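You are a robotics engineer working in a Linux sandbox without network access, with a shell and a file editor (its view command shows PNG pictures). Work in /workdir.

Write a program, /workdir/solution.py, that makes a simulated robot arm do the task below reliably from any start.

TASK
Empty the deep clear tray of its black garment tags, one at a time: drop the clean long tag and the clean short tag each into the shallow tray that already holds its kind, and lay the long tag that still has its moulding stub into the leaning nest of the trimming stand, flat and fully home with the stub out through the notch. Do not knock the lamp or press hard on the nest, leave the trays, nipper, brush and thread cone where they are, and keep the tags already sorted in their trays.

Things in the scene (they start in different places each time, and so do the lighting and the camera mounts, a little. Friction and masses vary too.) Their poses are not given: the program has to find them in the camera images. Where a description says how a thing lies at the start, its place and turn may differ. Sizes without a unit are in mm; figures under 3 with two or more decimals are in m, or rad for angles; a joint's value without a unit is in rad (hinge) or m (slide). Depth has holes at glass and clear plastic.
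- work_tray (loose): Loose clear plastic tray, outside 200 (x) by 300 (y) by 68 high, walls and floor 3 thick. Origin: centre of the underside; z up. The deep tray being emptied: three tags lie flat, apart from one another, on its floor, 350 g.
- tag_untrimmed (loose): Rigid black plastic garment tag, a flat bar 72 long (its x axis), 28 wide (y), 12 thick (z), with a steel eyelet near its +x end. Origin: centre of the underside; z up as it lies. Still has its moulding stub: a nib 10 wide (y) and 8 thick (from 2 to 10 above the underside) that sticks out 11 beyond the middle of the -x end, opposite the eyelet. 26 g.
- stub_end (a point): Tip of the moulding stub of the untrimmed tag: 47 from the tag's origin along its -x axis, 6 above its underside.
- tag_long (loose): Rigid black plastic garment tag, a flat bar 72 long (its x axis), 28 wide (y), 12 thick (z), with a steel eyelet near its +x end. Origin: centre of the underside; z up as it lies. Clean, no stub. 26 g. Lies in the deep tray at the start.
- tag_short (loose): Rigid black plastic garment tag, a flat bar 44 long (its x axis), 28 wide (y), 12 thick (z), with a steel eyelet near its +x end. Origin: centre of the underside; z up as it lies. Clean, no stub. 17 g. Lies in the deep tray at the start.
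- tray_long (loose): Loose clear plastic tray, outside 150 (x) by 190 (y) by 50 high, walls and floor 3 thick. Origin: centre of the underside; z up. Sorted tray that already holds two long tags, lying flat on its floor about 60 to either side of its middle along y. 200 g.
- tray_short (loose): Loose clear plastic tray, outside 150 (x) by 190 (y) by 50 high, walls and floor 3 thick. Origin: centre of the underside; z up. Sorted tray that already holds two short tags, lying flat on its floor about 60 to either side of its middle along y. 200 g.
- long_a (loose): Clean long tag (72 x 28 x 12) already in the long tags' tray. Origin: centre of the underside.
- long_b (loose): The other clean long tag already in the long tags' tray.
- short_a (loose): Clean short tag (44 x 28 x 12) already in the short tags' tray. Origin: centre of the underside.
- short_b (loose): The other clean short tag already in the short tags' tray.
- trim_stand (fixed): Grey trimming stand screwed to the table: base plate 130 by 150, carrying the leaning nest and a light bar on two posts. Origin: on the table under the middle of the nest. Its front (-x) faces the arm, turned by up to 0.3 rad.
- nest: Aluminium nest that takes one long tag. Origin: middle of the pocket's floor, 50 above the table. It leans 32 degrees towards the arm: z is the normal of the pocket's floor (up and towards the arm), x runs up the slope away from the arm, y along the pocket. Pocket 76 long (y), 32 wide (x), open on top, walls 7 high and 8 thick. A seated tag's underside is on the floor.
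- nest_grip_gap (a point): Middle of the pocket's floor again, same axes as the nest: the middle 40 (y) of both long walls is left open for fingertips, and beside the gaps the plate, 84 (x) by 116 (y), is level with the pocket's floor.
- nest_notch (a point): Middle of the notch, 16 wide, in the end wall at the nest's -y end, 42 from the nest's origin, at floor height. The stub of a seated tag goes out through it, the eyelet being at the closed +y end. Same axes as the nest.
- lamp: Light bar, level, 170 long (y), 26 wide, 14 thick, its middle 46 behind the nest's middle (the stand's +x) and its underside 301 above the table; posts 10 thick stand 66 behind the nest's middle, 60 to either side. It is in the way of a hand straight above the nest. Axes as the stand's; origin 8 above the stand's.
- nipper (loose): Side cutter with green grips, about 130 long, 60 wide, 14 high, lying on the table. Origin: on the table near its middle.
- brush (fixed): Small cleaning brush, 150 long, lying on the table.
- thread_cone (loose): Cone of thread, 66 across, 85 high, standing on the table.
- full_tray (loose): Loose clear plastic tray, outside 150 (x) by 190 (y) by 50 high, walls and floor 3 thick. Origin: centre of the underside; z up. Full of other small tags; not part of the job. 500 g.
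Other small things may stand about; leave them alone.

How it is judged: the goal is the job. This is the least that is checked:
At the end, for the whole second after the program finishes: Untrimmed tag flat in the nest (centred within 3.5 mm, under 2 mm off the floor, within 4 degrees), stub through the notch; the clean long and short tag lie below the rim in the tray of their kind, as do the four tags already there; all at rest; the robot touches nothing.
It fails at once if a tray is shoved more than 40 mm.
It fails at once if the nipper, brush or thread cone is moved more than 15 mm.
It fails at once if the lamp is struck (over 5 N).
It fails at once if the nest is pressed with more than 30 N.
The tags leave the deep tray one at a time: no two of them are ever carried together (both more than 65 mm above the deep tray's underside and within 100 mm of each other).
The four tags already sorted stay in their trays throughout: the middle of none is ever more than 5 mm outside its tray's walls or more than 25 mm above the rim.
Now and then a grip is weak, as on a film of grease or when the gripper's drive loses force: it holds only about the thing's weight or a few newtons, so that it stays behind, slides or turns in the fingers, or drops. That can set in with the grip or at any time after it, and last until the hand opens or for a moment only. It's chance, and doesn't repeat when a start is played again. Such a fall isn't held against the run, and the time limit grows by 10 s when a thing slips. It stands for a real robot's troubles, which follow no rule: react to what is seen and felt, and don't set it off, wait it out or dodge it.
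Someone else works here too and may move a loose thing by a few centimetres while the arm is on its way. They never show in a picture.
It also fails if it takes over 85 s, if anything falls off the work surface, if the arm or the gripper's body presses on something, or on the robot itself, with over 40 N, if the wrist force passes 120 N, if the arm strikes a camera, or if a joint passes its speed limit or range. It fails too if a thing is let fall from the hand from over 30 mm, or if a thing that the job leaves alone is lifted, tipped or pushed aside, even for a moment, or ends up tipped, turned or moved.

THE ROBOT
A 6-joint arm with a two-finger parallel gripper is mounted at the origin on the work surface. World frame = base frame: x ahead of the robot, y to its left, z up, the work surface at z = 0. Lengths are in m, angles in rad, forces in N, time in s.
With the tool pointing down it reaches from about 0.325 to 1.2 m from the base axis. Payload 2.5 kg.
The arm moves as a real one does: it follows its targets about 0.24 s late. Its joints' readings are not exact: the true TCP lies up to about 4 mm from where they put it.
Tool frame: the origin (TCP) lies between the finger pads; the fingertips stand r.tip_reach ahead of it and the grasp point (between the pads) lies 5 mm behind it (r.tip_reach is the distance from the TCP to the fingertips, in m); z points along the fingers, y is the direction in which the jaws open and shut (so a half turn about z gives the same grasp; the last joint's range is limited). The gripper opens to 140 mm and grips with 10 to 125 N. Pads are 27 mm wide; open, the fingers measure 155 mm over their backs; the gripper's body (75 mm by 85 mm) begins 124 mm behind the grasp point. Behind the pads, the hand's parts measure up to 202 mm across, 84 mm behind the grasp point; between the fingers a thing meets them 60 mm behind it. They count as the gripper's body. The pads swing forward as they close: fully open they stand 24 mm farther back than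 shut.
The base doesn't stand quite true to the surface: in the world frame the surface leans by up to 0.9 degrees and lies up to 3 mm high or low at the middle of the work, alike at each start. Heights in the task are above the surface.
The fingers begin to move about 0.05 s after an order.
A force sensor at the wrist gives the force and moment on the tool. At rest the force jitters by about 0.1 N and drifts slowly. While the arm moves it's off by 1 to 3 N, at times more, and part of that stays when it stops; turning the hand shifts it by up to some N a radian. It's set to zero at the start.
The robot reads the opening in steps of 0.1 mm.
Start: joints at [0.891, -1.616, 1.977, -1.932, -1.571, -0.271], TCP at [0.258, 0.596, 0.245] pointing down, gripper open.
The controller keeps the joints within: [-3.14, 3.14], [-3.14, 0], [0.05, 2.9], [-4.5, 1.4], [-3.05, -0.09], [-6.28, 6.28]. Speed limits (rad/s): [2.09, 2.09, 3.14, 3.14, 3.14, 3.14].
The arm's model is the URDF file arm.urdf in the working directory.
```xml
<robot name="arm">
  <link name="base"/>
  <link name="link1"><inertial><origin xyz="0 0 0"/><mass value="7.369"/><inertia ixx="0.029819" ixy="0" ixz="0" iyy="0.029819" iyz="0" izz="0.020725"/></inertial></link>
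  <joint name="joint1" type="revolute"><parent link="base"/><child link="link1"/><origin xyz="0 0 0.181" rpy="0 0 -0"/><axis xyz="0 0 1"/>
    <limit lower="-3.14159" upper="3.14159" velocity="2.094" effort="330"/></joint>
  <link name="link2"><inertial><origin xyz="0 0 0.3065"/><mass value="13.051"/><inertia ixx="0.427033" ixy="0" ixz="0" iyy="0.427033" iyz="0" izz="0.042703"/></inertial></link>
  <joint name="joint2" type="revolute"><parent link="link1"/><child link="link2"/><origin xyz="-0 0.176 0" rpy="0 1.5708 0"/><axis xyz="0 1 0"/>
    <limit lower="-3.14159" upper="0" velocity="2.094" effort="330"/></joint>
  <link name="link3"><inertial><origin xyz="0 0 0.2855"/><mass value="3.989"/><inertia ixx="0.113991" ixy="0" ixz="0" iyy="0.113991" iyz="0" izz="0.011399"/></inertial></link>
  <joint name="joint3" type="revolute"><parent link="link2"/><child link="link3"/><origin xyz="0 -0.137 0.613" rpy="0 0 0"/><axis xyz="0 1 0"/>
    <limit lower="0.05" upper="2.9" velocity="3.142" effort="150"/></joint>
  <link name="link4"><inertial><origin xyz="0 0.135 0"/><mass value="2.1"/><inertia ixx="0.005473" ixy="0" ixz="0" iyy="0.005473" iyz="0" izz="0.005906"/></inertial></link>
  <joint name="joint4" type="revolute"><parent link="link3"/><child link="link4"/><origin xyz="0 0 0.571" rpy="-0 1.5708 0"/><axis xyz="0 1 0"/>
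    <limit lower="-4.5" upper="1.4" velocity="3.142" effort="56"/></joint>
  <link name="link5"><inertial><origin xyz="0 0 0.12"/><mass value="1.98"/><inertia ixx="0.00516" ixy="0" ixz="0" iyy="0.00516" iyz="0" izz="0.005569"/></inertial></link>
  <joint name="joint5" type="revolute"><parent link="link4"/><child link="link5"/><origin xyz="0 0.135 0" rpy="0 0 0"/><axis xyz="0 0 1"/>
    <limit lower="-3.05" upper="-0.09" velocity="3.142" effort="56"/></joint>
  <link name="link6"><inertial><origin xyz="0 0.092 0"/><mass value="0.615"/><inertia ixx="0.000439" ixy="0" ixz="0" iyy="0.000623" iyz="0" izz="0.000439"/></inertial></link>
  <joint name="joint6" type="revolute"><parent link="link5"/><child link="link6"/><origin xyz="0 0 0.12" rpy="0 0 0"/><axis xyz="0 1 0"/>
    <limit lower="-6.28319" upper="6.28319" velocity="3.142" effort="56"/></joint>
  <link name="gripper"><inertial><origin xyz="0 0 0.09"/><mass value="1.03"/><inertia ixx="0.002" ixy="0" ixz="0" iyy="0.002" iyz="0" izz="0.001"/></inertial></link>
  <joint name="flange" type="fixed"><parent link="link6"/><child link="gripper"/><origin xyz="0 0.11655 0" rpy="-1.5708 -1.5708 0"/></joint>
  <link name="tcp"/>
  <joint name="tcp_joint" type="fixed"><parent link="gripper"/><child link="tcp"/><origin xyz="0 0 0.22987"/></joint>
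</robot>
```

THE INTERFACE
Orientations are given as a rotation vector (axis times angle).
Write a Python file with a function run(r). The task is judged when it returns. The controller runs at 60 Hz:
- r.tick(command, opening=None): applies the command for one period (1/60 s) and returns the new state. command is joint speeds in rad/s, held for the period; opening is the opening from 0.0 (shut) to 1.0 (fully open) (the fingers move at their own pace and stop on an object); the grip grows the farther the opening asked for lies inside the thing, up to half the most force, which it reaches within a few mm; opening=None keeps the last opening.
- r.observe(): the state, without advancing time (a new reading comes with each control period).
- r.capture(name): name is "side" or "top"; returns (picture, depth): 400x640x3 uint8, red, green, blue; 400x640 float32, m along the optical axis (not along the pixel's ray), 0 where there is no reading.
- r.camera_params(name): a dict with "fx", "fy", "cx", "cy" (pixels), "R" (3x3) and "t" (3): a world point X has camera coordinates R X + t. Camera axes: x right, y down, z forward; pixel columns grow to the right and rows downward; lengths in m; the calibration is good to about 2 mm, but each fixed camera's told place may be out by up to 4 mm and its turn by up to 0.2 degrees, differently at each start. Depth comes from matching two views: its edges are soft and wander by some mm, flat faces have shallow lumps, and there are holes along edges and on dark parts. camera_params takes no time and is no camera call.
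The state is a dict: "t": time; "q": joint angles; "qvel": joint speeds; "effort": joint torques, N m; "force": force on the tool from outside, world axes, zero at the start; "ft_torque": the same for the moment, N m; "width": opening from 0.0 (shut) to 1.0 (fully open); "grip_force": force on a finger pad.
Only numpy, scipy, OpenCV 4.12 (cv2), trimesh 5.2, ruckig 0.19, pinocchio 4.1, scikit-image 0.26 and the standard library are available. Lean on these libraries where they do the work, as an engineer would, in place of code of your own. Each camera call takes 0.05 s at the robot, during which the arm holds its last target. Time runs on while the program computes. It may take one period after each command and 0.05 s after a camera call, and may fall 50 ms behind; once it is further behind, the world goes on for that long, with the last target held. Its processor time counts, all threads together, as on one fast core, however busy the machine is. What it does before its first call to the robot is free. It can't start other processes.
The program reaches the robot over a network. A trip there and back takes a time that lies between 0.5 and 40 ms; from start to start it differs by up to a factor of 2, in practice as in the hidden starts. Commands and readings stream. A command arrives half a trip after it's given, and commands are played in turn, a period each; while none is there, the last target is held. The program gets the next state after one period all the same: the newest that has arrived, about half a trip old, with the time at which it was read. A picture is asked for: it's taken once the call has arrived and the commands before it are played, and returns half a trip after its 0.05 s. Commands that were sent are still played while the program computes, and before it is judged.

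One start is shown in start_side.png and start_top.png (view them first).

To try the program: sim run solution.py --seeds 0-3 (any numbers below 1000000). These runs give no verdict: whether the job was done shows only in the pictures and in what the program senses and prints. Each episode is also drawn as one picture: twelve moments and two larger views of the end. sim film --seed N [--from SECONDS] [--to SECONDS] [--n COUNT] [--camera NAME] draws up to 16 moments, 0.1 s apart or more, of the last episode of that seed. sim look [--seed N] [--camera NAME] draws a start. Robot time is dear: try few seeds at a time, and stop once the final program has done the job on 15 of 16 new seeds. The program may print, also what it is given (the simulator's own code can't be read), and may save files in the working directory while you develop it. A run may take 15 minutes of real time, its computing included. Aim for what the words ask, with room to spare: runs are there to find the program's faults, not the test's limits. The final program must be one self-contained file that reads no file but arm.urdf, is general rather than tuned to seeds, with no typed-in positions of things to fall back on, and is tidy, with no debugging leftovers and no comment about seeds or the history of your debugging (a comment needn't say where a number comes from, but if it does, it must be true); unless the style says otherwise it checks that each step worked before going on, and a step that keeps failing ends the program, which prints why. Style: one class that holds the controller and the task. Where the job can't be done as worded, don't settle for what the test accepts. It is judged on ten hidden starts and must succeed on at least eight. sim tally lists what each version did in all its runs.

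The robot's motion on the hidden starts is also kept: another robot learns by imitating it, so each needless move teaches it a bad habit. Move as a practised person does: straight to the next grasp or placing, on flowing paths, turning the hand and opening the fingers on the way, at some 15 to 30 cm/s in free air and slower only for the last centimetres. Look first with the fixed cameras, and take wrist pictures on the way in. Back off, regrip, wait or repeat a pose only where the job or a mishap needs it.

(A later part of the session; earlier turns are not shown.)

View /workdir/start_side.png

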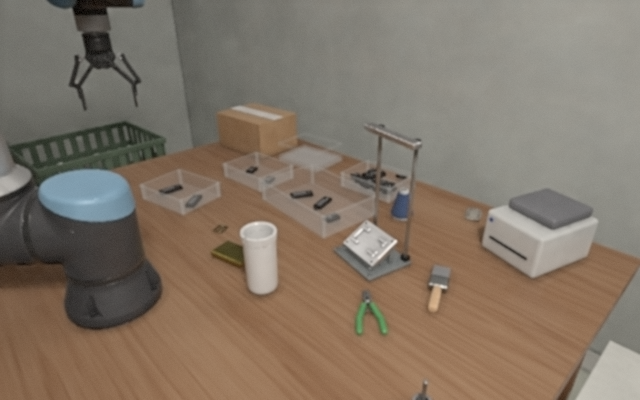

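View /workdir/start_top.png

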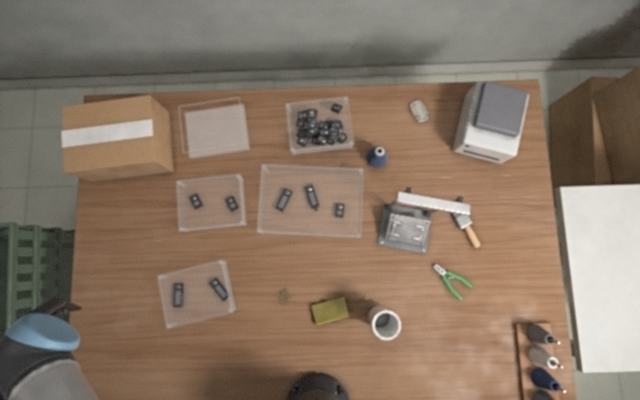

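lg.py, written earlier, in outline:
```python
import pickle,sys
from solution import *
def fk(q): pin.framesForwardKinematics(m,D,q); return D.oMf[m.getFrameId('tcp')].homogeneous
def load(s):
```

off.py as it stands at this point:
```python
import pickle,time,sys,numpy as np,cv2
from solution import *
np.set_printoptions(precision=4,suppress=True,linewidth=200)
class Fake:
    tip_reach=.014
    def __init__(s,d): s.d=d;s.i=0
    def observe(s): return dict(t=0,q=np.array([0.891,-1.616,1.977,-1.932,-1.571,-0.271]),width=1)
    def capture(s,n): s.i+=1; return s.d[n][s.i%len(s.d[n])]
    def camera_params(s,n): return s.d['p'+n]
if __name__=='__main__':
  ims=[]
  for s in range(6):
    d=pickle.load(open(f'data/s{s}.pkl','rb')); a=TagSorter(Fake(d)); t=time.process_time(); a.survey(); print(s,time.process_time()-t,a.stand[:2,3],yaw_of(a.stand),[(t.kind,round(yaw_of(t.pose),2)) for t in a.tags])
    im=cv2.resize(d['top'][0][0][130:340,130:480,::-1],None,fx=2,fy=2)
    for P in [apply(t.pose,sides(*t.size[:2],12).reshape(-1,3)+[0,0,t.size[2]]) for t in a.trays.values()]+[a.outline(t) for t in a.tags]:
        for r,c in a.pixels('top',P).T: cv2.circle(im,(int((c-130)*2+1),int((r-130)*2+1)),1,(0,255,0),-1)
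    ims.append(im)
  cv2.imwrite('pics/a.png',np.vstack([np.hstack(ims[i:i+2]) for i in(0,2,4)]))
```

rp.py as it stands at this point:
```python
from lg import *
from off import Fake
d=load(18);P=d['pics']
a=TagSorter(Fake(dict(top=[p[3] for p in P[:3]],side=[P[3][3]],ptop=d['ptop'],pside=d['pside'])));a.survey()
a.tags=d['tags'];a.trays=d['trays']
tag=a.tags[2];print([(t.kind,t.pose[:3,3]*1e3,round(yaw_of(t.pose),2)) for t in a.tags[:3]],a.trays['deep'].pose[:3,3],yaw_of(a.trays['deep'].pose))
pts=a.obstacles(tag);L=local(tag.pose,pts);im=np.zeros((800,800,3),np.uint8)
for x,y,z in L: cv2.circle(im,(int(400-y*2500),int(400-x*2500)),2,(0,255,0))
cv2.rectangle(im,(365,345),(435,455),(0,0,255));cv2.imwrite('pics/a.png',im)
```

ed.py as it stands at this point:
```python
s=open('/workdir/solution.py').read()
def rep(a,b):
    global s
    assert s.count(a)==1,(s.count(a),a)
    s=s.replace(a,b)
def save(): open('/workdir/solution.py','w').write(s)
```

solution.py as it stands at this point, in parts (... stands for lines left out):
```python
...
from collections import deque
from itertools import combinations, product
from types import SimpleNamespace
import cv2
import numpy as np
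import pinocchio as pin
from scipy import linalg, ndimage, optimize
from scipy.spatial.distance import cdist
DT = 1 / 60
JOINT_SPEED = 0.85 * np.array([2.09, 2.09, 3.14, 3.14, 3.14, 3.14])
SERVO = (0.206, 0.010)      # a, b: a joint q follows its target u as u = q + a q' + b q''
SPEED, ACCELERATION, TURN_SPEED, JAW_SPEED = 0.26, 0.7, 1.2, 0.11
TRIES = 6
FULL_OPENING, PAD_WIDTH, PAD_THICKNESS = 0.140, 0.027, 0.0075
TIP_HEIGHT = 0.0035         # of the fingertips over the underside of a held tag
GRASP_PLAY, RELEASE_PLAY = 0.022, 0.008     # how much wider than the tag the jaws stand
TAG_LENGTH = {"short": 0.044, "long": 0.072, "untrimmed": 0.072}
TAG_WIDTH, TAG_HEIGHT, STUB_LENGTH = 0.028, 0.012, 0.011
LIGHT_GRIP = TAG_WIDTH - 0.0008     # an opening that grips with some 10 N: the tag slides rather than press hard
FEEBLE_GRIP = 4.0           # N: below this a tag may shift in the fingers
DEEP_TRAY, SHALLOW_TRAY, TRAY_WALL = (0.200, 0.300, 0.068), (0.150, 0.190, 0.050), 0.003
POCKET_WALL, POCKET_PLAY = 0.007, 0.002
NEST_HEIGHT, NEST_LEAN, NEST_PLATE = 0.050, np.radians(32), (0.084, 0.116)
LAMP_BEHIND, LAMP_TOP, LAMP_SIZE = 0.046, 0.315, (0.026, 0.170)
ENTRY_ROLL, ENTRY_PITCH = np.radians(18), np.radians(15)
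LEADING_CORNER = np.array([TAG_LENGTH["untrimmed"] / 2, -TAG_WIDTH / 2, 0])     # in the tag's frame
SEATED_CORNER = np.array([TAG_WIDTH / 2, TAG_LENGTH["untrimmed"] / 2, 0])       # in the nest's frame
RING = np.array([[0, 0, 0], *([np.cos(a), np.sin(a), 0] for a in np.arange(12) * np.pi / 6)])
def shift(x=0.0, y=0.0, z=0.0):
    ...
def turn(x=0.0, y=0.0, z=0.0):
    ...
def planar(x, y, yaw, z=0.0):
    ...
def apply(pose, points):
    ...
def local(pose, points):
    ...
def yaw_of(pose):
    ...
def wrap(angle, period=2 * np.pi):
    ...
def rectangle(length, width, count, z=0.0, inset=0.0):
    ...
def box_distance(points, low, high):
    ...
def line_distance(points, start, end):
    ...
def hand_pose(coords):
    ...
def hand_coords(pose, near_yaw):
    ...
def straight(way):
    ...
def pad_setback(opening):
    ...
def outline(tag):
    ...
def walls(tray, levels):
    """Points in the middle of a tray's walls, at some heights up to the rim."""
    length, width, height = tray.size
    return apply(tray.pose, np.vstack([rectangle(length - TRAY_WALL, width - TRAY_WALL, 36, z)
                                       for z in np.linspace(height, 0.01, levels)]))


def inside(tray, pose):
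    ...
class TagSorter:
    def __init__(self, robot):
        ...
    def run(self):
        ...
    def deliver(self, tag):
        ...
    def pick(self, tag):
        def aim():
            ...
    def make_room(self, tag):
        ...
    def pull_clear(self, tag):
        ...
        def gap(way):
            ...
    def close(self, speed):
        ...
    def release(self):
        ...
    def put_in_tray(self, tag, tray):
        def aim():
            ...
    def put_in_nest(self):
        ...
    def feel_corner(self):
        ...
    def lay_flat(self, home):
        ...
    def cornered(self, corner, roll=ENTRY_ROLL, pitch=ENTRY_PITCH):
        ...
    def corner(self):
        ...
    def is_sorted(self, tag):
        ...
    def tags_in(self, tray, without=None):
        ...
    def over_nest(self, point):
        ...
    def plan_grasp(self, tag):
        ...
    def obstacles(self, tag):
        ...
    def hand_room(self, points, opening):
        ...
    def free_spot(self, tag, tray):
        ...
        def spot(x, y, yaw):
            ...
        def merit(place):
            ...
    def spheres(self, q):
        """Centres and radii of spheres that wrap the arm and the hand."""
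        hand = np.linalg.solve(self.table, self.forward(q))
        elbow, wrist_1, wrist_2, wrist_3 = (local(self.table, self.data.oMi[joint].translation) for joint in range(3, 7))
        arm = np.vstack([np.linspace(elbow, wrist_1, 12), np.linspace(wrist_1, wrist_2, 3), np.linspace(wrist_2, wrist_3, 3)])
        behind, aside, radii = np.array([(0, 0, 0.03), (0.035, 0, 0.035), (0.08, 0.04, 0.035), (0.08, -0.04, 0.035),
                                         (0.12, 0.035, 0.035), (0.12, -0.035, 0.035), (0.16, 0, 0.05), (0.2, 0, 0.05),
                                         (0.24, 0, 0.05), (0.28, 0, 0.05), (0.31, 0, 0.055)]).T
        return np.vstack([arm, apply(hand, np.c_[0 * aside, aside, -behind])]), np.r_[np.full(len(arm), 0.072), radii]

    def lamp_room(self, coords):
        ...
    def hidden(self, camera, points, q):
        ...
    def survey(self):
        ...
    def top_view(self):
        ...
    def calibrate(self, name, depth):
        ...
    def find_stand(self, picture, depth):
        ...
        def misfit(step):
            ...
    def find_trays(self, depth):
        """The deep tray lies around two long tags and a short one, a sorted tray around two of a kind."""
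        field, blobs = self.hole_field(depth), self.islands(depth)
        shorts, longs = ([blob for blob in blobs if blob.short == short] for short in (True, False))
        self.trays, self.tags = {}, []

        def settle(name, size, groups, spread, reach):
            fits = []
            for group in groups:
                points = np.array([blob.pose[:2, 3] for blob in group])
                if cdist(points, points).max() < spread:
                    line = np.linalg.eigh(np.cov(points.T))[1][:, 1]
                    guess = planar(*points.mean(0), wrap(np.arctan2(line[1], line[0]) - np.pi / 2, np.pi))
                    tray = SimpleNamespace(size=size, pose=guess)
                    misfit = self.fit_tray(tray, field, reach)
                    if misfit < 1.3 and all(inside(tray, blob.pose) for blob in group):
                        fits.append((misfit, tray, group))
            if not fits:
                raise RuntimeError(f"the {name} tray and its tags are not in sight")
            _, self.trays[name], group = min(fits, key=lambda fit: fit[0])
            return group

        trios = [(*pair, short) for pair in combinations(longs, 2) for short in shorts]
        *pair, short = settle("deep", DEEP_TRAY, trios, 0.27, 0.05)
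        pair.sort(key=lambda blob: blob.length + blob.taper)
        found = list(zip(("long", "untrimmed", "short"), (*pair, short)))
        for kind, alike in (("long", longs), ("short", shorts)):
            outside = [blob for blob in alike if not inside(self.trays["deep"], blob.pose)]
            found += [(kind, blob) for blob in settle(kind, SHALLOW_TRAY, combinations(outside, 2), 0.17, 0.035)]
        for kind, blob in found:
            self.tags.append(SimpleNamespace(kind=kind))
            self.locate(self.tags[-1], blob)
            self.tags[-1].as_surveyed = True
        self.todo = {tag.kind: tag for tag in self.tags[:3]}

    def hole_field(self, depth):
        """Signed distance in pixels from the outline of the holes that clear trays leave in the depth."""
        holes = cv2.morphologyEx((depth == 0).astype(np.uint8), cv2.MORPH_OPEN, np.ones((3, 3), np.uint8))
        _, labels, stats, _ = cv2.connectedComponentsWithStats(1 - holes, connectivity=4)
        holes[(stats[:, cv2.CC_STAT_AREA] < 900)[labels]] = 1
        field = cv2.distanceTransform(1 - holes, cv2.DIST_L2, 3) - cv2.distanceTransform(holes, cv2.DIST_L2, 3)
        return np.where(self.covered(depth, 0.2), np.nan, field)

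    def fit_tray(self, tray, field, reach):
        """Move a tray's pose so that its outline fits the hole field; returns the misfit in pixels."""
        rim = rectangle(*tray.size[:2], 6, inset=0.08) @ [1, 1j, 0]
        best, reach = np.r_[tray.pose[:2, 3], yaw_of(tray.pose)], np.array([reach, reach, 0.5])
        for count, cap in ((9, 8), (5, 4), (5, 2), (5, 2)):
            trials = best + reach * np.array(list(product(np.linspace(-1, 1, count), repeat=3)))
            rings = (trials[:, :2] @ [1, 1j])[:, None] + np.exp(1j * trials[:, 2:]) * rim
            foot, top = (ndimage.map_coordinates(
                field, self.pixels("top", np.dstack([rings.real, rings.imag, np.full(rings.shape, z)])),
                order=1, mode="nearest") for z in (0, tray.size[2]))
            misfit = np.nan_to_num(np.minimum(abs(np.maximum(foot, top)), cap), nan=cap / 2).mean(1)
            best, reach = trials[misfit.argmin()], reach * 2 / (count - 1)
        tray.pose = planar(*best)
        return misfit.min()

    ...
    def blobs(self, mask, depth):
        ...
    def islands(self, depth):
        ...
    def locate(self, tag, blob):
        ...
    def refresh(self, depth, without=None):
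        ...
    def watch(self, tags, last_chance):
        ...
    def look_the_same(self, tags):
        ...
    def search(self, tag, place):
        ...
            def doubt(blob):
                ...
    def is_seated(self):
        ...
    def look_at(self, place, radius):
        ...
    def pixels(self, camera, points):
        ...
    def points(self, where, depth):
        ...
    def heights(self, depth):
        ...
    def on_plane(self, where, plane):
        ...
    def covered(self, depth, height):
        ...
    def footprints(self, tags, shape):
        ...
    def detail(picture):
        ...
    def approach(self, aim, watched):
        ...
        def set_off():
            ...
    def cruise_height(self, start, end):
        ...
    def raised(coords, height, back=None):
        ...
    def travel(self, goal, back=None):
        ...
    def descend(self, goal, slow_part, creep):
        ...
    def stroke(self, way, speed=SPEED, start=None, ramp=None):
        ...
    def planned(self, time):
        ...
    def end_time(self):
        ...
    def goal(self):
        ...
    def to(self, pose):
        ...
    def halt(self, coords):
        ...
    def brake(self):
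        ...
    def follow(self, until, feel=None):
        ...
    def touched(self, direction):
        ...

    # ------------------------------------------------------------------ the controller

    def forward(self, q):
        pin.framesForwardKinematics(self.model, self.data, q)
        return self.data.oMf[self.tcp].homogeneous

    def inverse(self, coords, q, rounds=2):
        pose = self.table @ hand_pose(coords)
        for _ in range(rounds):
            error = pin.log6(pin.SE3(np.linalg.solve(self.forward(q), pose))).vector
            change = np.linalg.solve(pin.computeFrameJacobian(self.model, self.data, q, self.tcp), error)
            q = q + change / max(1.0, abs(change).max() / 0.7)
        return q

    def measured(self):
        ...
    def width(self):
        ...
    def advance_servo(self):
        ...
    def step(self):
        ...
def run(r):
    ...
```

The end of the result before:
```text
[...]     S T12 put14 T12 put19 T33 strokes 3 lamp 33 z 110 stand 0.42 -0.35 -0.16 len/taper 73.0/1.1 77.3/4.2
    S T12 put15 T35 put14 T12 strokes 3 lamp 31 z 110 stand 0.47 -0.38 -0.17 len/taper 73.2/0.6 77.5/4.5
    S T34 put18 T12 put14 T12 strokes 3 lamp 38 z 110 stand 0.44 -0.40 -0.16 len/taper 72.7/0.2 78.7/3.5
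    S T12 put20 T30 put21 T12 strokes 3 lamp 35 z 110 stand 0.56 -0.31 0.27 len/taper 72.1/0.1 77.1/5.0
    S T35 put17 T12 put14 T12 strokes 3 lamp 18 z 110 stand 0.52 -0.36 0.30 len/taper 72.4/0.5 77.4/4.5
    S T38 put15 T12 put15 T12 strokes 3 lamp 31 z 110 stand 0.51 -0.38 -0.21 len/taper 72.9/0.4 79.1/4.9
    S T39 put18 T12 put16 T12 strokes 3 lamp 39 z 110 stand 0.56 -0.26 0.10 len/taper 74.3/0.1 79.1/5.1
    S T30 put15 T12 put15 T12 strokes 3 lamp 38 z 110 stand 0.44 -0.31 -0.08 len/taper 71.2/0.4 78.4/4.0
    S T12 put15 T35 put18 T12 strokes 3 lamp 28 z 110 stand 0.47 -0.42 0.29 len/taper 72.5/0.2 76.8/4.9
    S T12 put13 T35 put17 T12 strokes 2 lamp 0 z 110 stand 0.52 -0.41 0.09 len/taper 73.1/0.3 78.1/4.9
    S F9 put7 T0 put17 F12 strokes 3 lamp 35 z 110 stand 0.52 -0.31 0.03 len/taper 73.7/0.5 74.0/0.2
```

```bash
cd /workdir; cat > rp.py <<'E'
from lg import *
from off import Fake
def mk(s):
    d=pickle.load(open(f'data/r{s}.pkl','rb'));P=d['pics']
    a=TagSorter(Fake(dict(top=[p[3] for p in P[:3]],side=[P[3][3]],ptop=d['ptop'],pside=d['pside'])));a.survey();return a,P
if __name__=='__main__':
  for s in (110,116,138,108):
    a,P=mk(s);t=a.todo['untrimmed'];g=a.grasp=a.plan_grasp(t);c=hand_coords(t.pose@g.grip,0);a.halt(c);a.planned_q=a.inverse(c,a.planned_q,20);a.travel(a.cornered(SEATED_CORNER),a.nest[:3,2])
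    o=[]
    for t_ in np.linspace(0,a.end_time(),16):
        C,R=a.spheres(a.inverse(a.planned(t_),a.planned_q,20));D=cdist(C,a.lamp).min(1)-R;o.append('%.0f(%d)'%(D.min()*1e3,D.argmin()))
    print(s,local(a.stand,t.pose[:3,3]),*o)
  a,P=mk(26);t=a.todo['short'];h=t.pose@shift(z=.0175)@turn(x=np.pi);print(a.hand_room(local(h,a.obstacles(t)),.05),a.lamp_room(hand_coords(h,0)),local(a.trays['deep'].pose,t.pose[:3,3]),local(a.stand,t.pose[:3,3]))
  ims=[]
  for s in(139,26):
    a,P=mk(s);im=cv2.resize(P[0][3][0][130:340,130:480,::-1],None,fx=2.5,fy=2.5)
    print([(b.pose[:2,3].round(2).tolist(),round(b.length*1e3,1),round(b.width*1e3,1),bool(b.level)) for b in a.blobs(P[0][3][1]>0,P[0][3][1])])
    for Q in [walls(t,1) for t in a.trays.values()]+[outline(t) for t in a.tags]:
        for r,c in a.pixels('top',Q).T: cv2.circle(im,(int((c-130)*2.5+1),int((r-130)*2.5+1)),1,(0,255,0),-1)
    ims.append(np.hstack([im,cv2.resize(np.dstack([(P[0][3][1][130:340,130:480]>0).astype(np.uint8)*255]*3),None,fx=2.5,fy=2.5)]))
  cv2.imwrite('pics/a.png',np.vstack(ims))
E
python3 rp.py
```

View /workdir/pics/a.png

```text
110 [0.1641 0.3968 0.003 ] 189(11) 191(11) 199(11) 211(11) 216(11) 186(22) 155(20) 127(20) 105(20) 84(20) 60(20) 40(20) 31(20) 34(20) 41(20) 43(20)
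116 [0.1921 0.474  0.003 ] 232(11) 234(11) 243(11) 247(11) 241(11) 241(11) 213(22) 183(22) 156(22) 132(22) 103(22) 71(20) 45(20) 37(20) 41(20) 43(20)
138 [-0.0083  0.2323  0.003 ] 89(17) 91(17) 102(17) 99(25) 88(25) 75(25) 64(25) 54(24) 44(20) 36(20) 33(20) 32(20) 34(20) 39(20) 42(20) 43(20)
108 [0.0818 0.4653 0.003 ] 224(11) 225(11) 233(11) 242(11) 243(11) 232(22) 198(22) 165(22) 134(22) 104(22) 74(20) 47(20) 32(20) 34(20) 41(20) 43(20)
0.012540875871616744 0.005616724869980189 [ 0.0017 -0.0959  0.003 ] [0.1428 0.1636 0.003 ]
[([0.88, -0.02], np.float64(31.6), np.float64(28.7), False), ([0.65, 0.29], np.float64(74.0), np.float64(29.4), True), ([0.64, 0.17], np.float64(73.7), np.float64(29.4), True), ([0.52, 0.48], np.float64(44.8), np.float64(30.9), True), ([0.51, -0.03], np.float64(72.2), np.float64(28.0), True), ([0.49, 0.05], np.float64(77.7), np.float64(27.7), True), ([0.47, 0.36], np.float64(44.8), np.float64(29.8), True), ([0.46, 0.14], np.float64(43.6), np.float64(28.5), True), ([0.32, 1.15], np.float64(49.6), np.float64(26.1), False)]
[([0.88, -0.06], np.float64(32.0), np.float64(28.3), False), ([0.63, 0.02], np.float64(72.9), np.float64(28.5), True), ([0.61, -0.07], np.float64(77.3), np.float64(27.6), True), ([0.56, 0.33], np.float64(44.9), np.float64(30.7), True), ([0.58, -0.16], np.float64(44.2), np.float64(28.9), True), ([0.56, 0.44], np.float64(44.0), np.float64(30.5), True), ([0.45, 1.16], np.float64(46.7), np.float64(25.8), False), ([0.36, 0.31], np.float64(71.7), np.float64(29.2), True), ([0.35, 0.43], np.float64(72.7), np.float64(31.3), True), ([0.32, 1.16], np.float64(47.5), np.float64(24.4), False)]
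```

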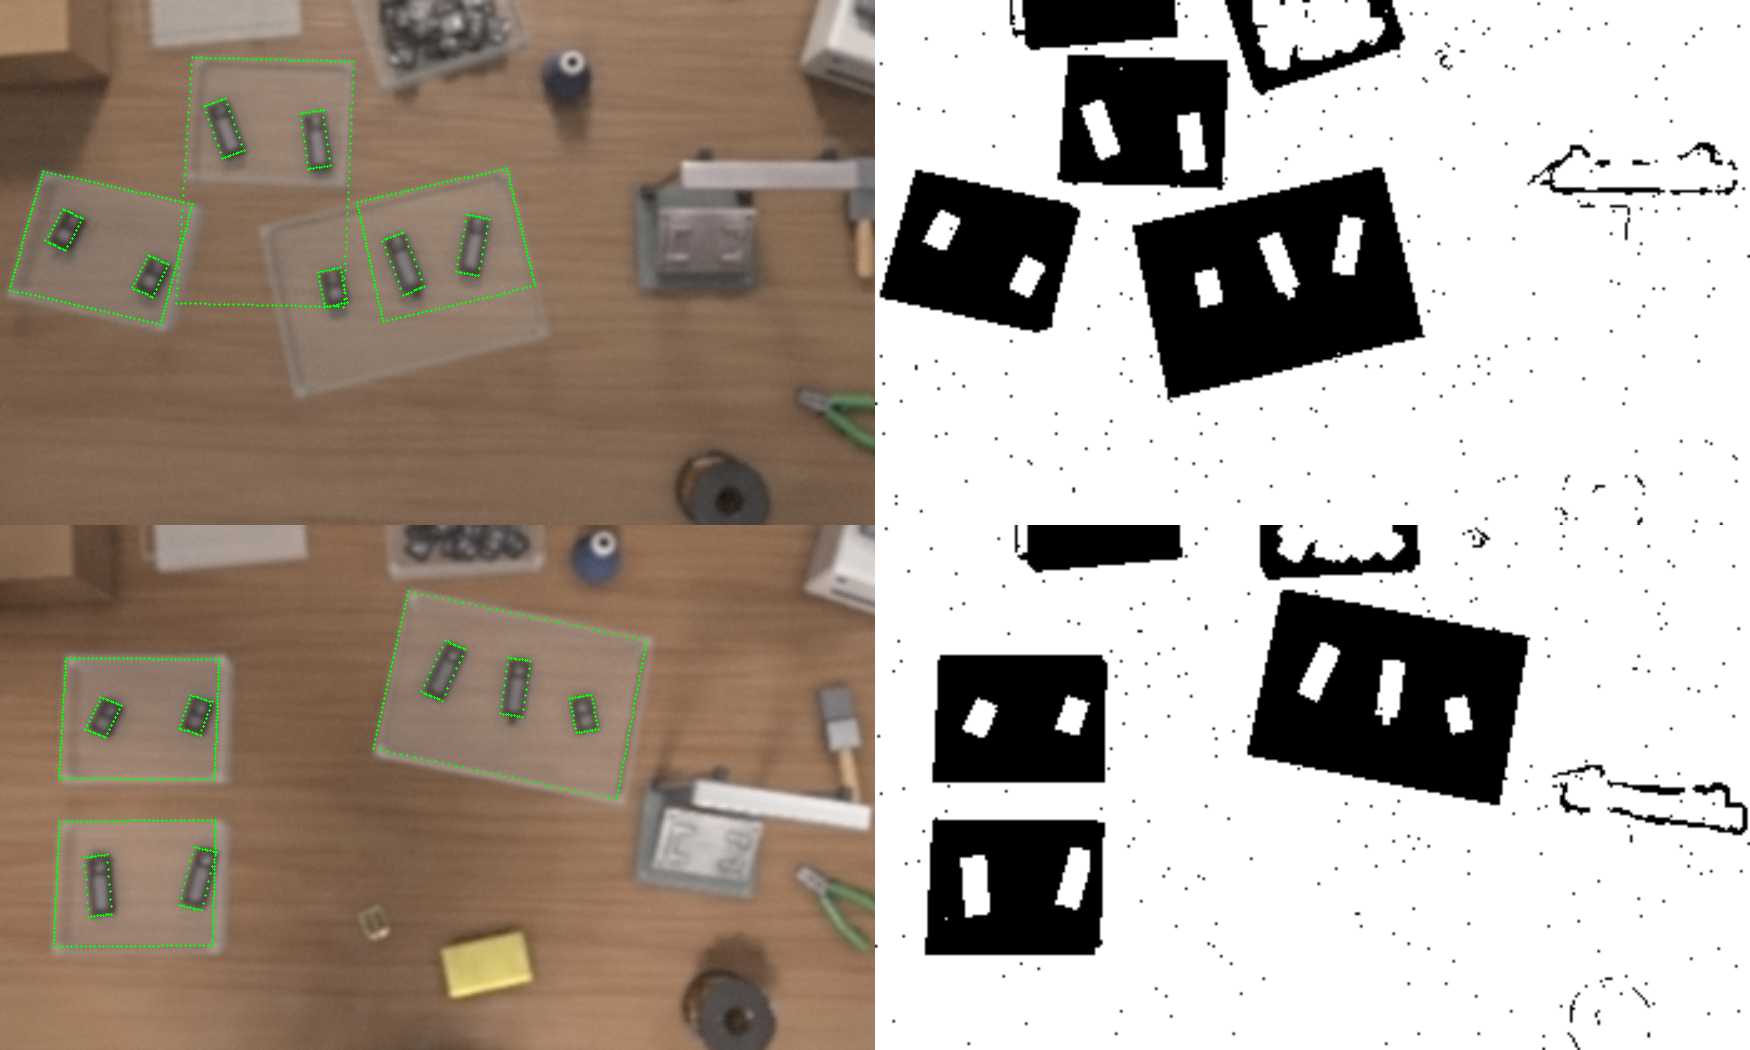

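```bash
cd /workdir; python3 - <<'E'
import rp,solution
from solution import *
f=TagSorter.fit_tray
def g(s,t,field,r):
    a=np.r_[t.pose[:2,3],yaw_of(t.pose)];m=f(s,t,field,r);print(t.size,a,np.r_[t.pose[:2,3],yaw_of(t.pose)],m);return m
TagSorter.fit_tray=g
rp.mk(139)
E
```

```text
(0.2, 0.3, 0.068) [0.5867 0.2731 0.8283] [0.5992 0.2513 1.1876] 1.4642128
(0.2, 0.3, 0.068) [ 0.5841  0.198  -1.02  ] [ 0.5825  0.2167 -1.5669] 1.1737982
(0.2, 0.3, 0.068) [ 0.5378  0.092  -0.5789] [0.4878 0.0607 0.0304] 1.536121
(0.2, 0.3, 0.068) [ 0.5293  0.1204 -1.1427] [ 0.4981  0.1141 -1.2989] 1.3247459
(0.2, 0.3, 0.068) [0.4873 0.0531 0.3201] [0.4717 0.0484 0.2576] 1.2558874
(0.15, 0.19, 0.05) [0.5021 0.0101 0.2886] [0.513  0.0002 0.2574] 1.1274813
(0.15, 0.19, 0.05) [ 0.4929  0.4201 -0.4564] [ 0.4983  0.4147 -0.1908] 0.92149544
```

```bash
cd /workdir; python3 - <<'E'
import rp
from solution import *
np.set_printoptions(precision=1,suppress=True,linewidth=200)
for s in (100,101,102,26):
    a,P=rp.mk(s);F=a.hole_field(P[0][3][1])
    for t in a.trays.values():
        r=[ndimage.map_coordinates(F,a.pixels('top',apply(t.pose,rectangle(*t.size[:2],6,z,.08))),order=1) for z in (0,t.size[2])]
        print(s,t.size[0],np.maximum(*r).reshape(4,6).mean(1),np.maximum(*r).reshape(4,6).std(1))
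E
```

```text
100 0.2 [-2.7 -3.2  0.1 -0.3] [0.4 0.1 0.6 0.2]
100 0.15 [-0.5 -0.5 -1.  -2.5] [0.3 0.4 0.3 0.6]
100 0.15 [-1.  -0.5 -0.4 -1.2] [0.3 0.3 0.4 0.2]
101 0.2 [-2.9 -1.1 -0.2 -0.8] [0.2 0.4 0.5 0.4]
101 0.15 [-0.5  0.2 -1.2 -2.5] [0.3 0.1 0.3 0.3]
101 0.15 [-1.3 -3.1 -0.4  0.1] [0.2 0.2 0.5 0.5]
102 0.2 [ 0.3  0.  -3.1 -3. ] [0.5 0.3 0.1 0.2]
102 0.15 [-0.3 -0.9 -1.4 -0.4] [0.4 0.1 0.2 0.3]
102 0.15 [-0.5 -2.9 -1.3 -0.2] [0.5 0.2 0.3 0.5]
26 0.2 [-2.9 -1.4 -0.1 -0.6] [0.2 0.2 0.5 0.5]
26 0.15 [-0.8  0.1 -1.1 -3.2] [0.5 0.3 0.3 0.2]
26 0.15 [-1.2 -1.6 -0.6 -0.2] [0.5 0.1 0.5 0.2]
```

```bash
cd /workdir; python3 - <<'E'
from ed import *
import ed
rep("""        field = cv2.distanceTransform(1 - holes, cv2.DIST_L2, 3) - cv2.distanceTransform(holes, cv2.DIST_L2, 3)
""","""        outward, inward = (cv2.distanceTransform(mask, cv2.DIST_L2, 3) for mask in (1 - holes, holes))
        field = outward - inward + holes - 0.5
""")
rep("""        rim = rectangle(*tray.size[:2], 6, inset=0.08) @ [1, 1j, 0]
""","""        length, width, height = tray.size
        foot, rim = rectangle(length, width, 6, 0, 0.08), rectangle(length + TRAY_LIP, width + TRAY_LIP, 6, height, 0.08)
        edges = np.array([foot, rim])[:, None]
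""")
a=ed.s.index("            rings = (trials"); b=ed.s.index("            best, reach = trials[")
ed.s=ed.s[:a]+'''            flat = (trials[:, :2] @ [1, 1j])[:, None] + np.exp(1j * trials[:, 2:]) * (edges @ [1, 1j, 0])
            points = np.stack(np.broadcast_arrays(flat.real, flat.imag, edges[..., 2]), -1)
            outermost = ndimage.map_coordinates(field, self.pixels("top", points), order=1, mode="nearest").max(0)
            misfit = np.nan_to_num(np.minimum(abs(outermost), cap), nan=cap / 2).mean(1)
'''+ed.s[b:]
rep("POCKET_WALL, POCKET_PLAY","TRAY_LIP = 0.006             # a tray's rim looks this much longer and wider than its foot\nPOCKET_WALL, POCKET_PLAY") if False else None
rep("POCKET_WALL, POCKET_PLAY = ","TRAY_LIP = 0.006            # a tray's rim looks this much longer and wider than its foot\nPOCKET_WALL, POCKET_PLAY = ")
rep("""        trios = [(*pair, short) for pair in combinations(longs, 2) for short in shorts]
        *pair, short = settle("deep", DEEP_TRAY, trios, 0.27, 0.05)
        pair.sort(key=lambda blob: blob.length + blob.taper)
        found = list(zip(("long", "untrimmed", "short"), (*pair, short)))
""","""        longs.sort(key=lambda blob: blob.length + 2 * blob.taper)       # the stub makes a tag longer and pointed
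        trios = product(longs[-1:], longs[:-1], shorts)
        found = list(zip(("untrimmed", "long", "short"), settle("deep", DEEP_TRAY, trios, 0.27, 0.05)))
""")
rep("The deep tray lies around two long tags and a short one, a sorted tray around two of a kind.","The deep tray lies around the untrimmed tag, a long and a short one; a sorted tray around two of a kind.")
rep("misfit < 1.3","misfit < 1.0")
rep("""    def inverse(self, coords, q, rounds=2):
        pose = self.table @ hand_pose(coords)
        for _ in range(rounds):""","""    def inverse(self, coords):
        pose, q = self.table @ hand_pose(coords), self.planned_q
        for _ in range(20):""")
rep("""/ 0.7)
        return q""","""/ 0.7)
            if abs(change).max() < 1e-3:
                break
        return q""")
import re
ed.s=re.sub(r", self\.planned_q(, \d)?\)",")",ed.s)
rep("""        arm = np.vstack([np.linspace(elbow, wrist_1, 12), np.linspace(wrist_1, wrist_2, 3), np.linspace(wrist_2, wrist_3, 3)])
""","""        housing = np.linspace(-0.2, 1.2, 6)[:, None]        # the wrist's housings stand out beyond its joints
        arm = np.vstack([np.linspace(elbow, wrist_1, 12), wrist_1 + housing * (wrist_2 - wrist_1),
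                         wrist_2 + housing[:-1] * (wrist_3 - wrist_2), wrist_3, wrist_3 - 0.025 * hand[:3, 2]])
""")
rep("np.full(len(arm), 0.072)","np.full(len(arm), 0.06)")
save()
E
grep -n "inverse(" solution.py; python3 - <<'E'
import rp,glob,re
from solution import *
np.set_printoptions(precision=2,suppress=True,linewidth=200)
f=TagSorter.fit_tray;M=[]
def g(s,t,field,r):
    m=f(s,t,field,r);M.append(round(float(m),2));return m
TagSorter.fit_tray=g
for s in sorted(int(re.findall(r'\d+',p)[0]) for p in glob.glob('data/r*.pkl')):
    M.clear()
    try: a,P=rp.mk(s)
    except Exception as e: print(s,'FAIL',e,M);continue
    G=[a.plan_grasp(t) for t in a.todo.values()]
    print(s,sorted(M)[:5],[round(g.room*1e3) for g in G],'' if all(g.true for g in G) and all(t.island for t in a.todo.values()) else 'ODD',end=' | ' if s%2 else '\n')
E
```

```text
437:        centres, radii = self.spheres(self.inverse(coords))
719:        if self.hidden("top", ring, self.inverse(self.goal())):
723:                q = self.inverse(coords)
904:    def inverse(self, coords):
929:        before, now, after = (self.inverse(self.planned(self.clock + k * DT)) for k in (-1, 0, 1))
1 [0.23, 0.25, 0.33] [40, 12, 12]  | 2 [0.26, 0.28, 0.45, 1.24, 1.35] [12, 12, 41] 
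3 [0.21, 0.28, 0.29, 1.23, 1.44] [12, 38, 12]  | 4 [0.22, 0.22, 0.27] [12, 12, 24] 
5 [0.23, 0.25, 0.28, 1.05] [42, 12, 12]  | 6 [0.13, 0.25, 0.25, 1.43] [12, 12, 28] 
7 [0.19, 0.28, 0.3, 1.34, 1.58] [12, 12, 40]  | 8 [0.22, 0.23, 0.25] [12, 32, 12] 
9 [0.27, 0.34, 0.37] [12, 12, 33]  | 10 [0.23, 0.31, 0.34] [12, 36, 12] 
11 [0.19, 0.21, 0.24] [35, 12, 12]  | 12 [0.27, 0.3, 0.37] [12, 41, 12] 
13 [0.24, 0.29, 0.33] [12, 41, 12]  | 14 [0.18, 0.2, 0.22] [12, 38, 12] 
15 [0.22, 0.22, 0.3] [12, 12, 42]  | 16 [0.2, 0.29, 0.29, 1.47] [12, 12, 40] 
17 [0.21, 0.3, 0.3, 1.35] [12, 12, 27]  | 18 [0.22, 0.23, 0.24, 1.38] [12, 12, 32] 
19 [0.2, 0.22, 0.28] [31, 12, 12]  | 20 [0.24, 0.29, 0.29] [37, 12, 12] 
21 [0.2, 0.21, 0.22, 1.17, 1.22] [12, 40, 12]  | 22 FAIL pickle data was truncated []
23 [0.19, 0.26, 0.36] [12, 12, 34]  | 24 [0.21, 0.22, 0.23] [39, 12, 12] 
25 [0.17, 0.19, 0.26] [12, 43, 12]  | 26 [0.2, 0.29, 0.31] [17, 12, 12] 
27 [0.19, 0.23, 0.26] [12, 12, 27]  | 100 [0.19, 0.23, 0.38, 1.14, 1.27] [12, 24, 12] 
101 [0.26, 0.28, 0.29] [12, 12, 35]  | 102 [0.17, 0.28, 0.31] [12, 39, 12] 
103 [0.22, 0.25, 0.26, 0.95] [12, 38, 12]  | 104 [0.23, 0.27, 0.27] [12, 12, 40] 
105 [0.19, 0.25, 0.26] [37, 12, 12]  | 106 [0.16, 0.23, 0.24] [33, 12, 12] 
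107 [0.25, 0.25, 0.31] [12, 12, 36]  | 108 [0.27, 0.28, 0.33, 1.15, 1.52] [12, 12, 35] 
109 [0.19, 0.28, 0.31] [12, 12, 37]  | 110 [0.19, 0.21, 0.22, 0.99] [12, 39, 12] 
111 [0.23, 0.23, 0.24] [12, 12, 38]  | 112 [0.22, 0.24, 0.25, 1.5] [12, 27, 12] 
113 [0.22, 0.24, 0.25] [12, 31, 12]  | 114 [0.19, 0.2, 0.22] [12, 30, 12] 
115 [0.21, 0.24, 0.28] [33, 12, 12]  | 116 [0.2, 0.25, 0.25, 1.14] [12, 12, 32] 
117 [0.17, 0.2, 0.24, 1.08] [12, 12, 43]  | 118 [0.2, 0.23, 0.28] [12, 12, 29] 
119 [0.26, 0.27, 0.28] [39, 12, 12]  | 120 [0.22, 0.27, 0.27] [12, 12, 34] 
121 [0.18, 0.26, 0.3] [12, 12, 40]  | 122 [0.22, 0.3, 0.42] [12, 38, 12] 
123 [0.19, 0.22, 0.24] [35, 12, 12]  | 124 [0.25, 0.31, 0.32] [12, 32, 12] 
125 [0.23, 0.27, 0.3] [12, 37, 12]  | 126 [0.19, 0.28, 0.28, 1.2] [44, 12, 12] 
127 [0.26, 0.3, 0.32, 0.96] [35, 12, 12]  | 128 [0.19, 0.23, 0.36] [31, 12, 12] 
129 [0.2, 0.24, 0.34, 1.23] [33, 12, 12]  | 130 [0.18, 0.22, 0.27] [12, 12, 35] 
131 [0.24, 0.25, 0.29] [12, 34, 12]  | 132 [0.2, 0.21, 0.23, 1.17] [12, 12, 30] 
133 [0.25, 0.26, 0.41, 0.96, 1.34] [12, 35, 12]  | 134 [0.19, 0.3, 0.34] [12, 38, 12] 
135 [0.28, 0.28, 0.3] [12, 39, 12]  | 136 [0.28, 0.34, 0.42] [12, 30, 12] 
137 [0.23, 0.25, 0.26] [12, 12, 35]  | 138 [0.24, 0.27, 0.35] [12, 12, 36] 
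139 [0.21, 0.23, 0.27, 1.22] [33, 12, 12]  |
```

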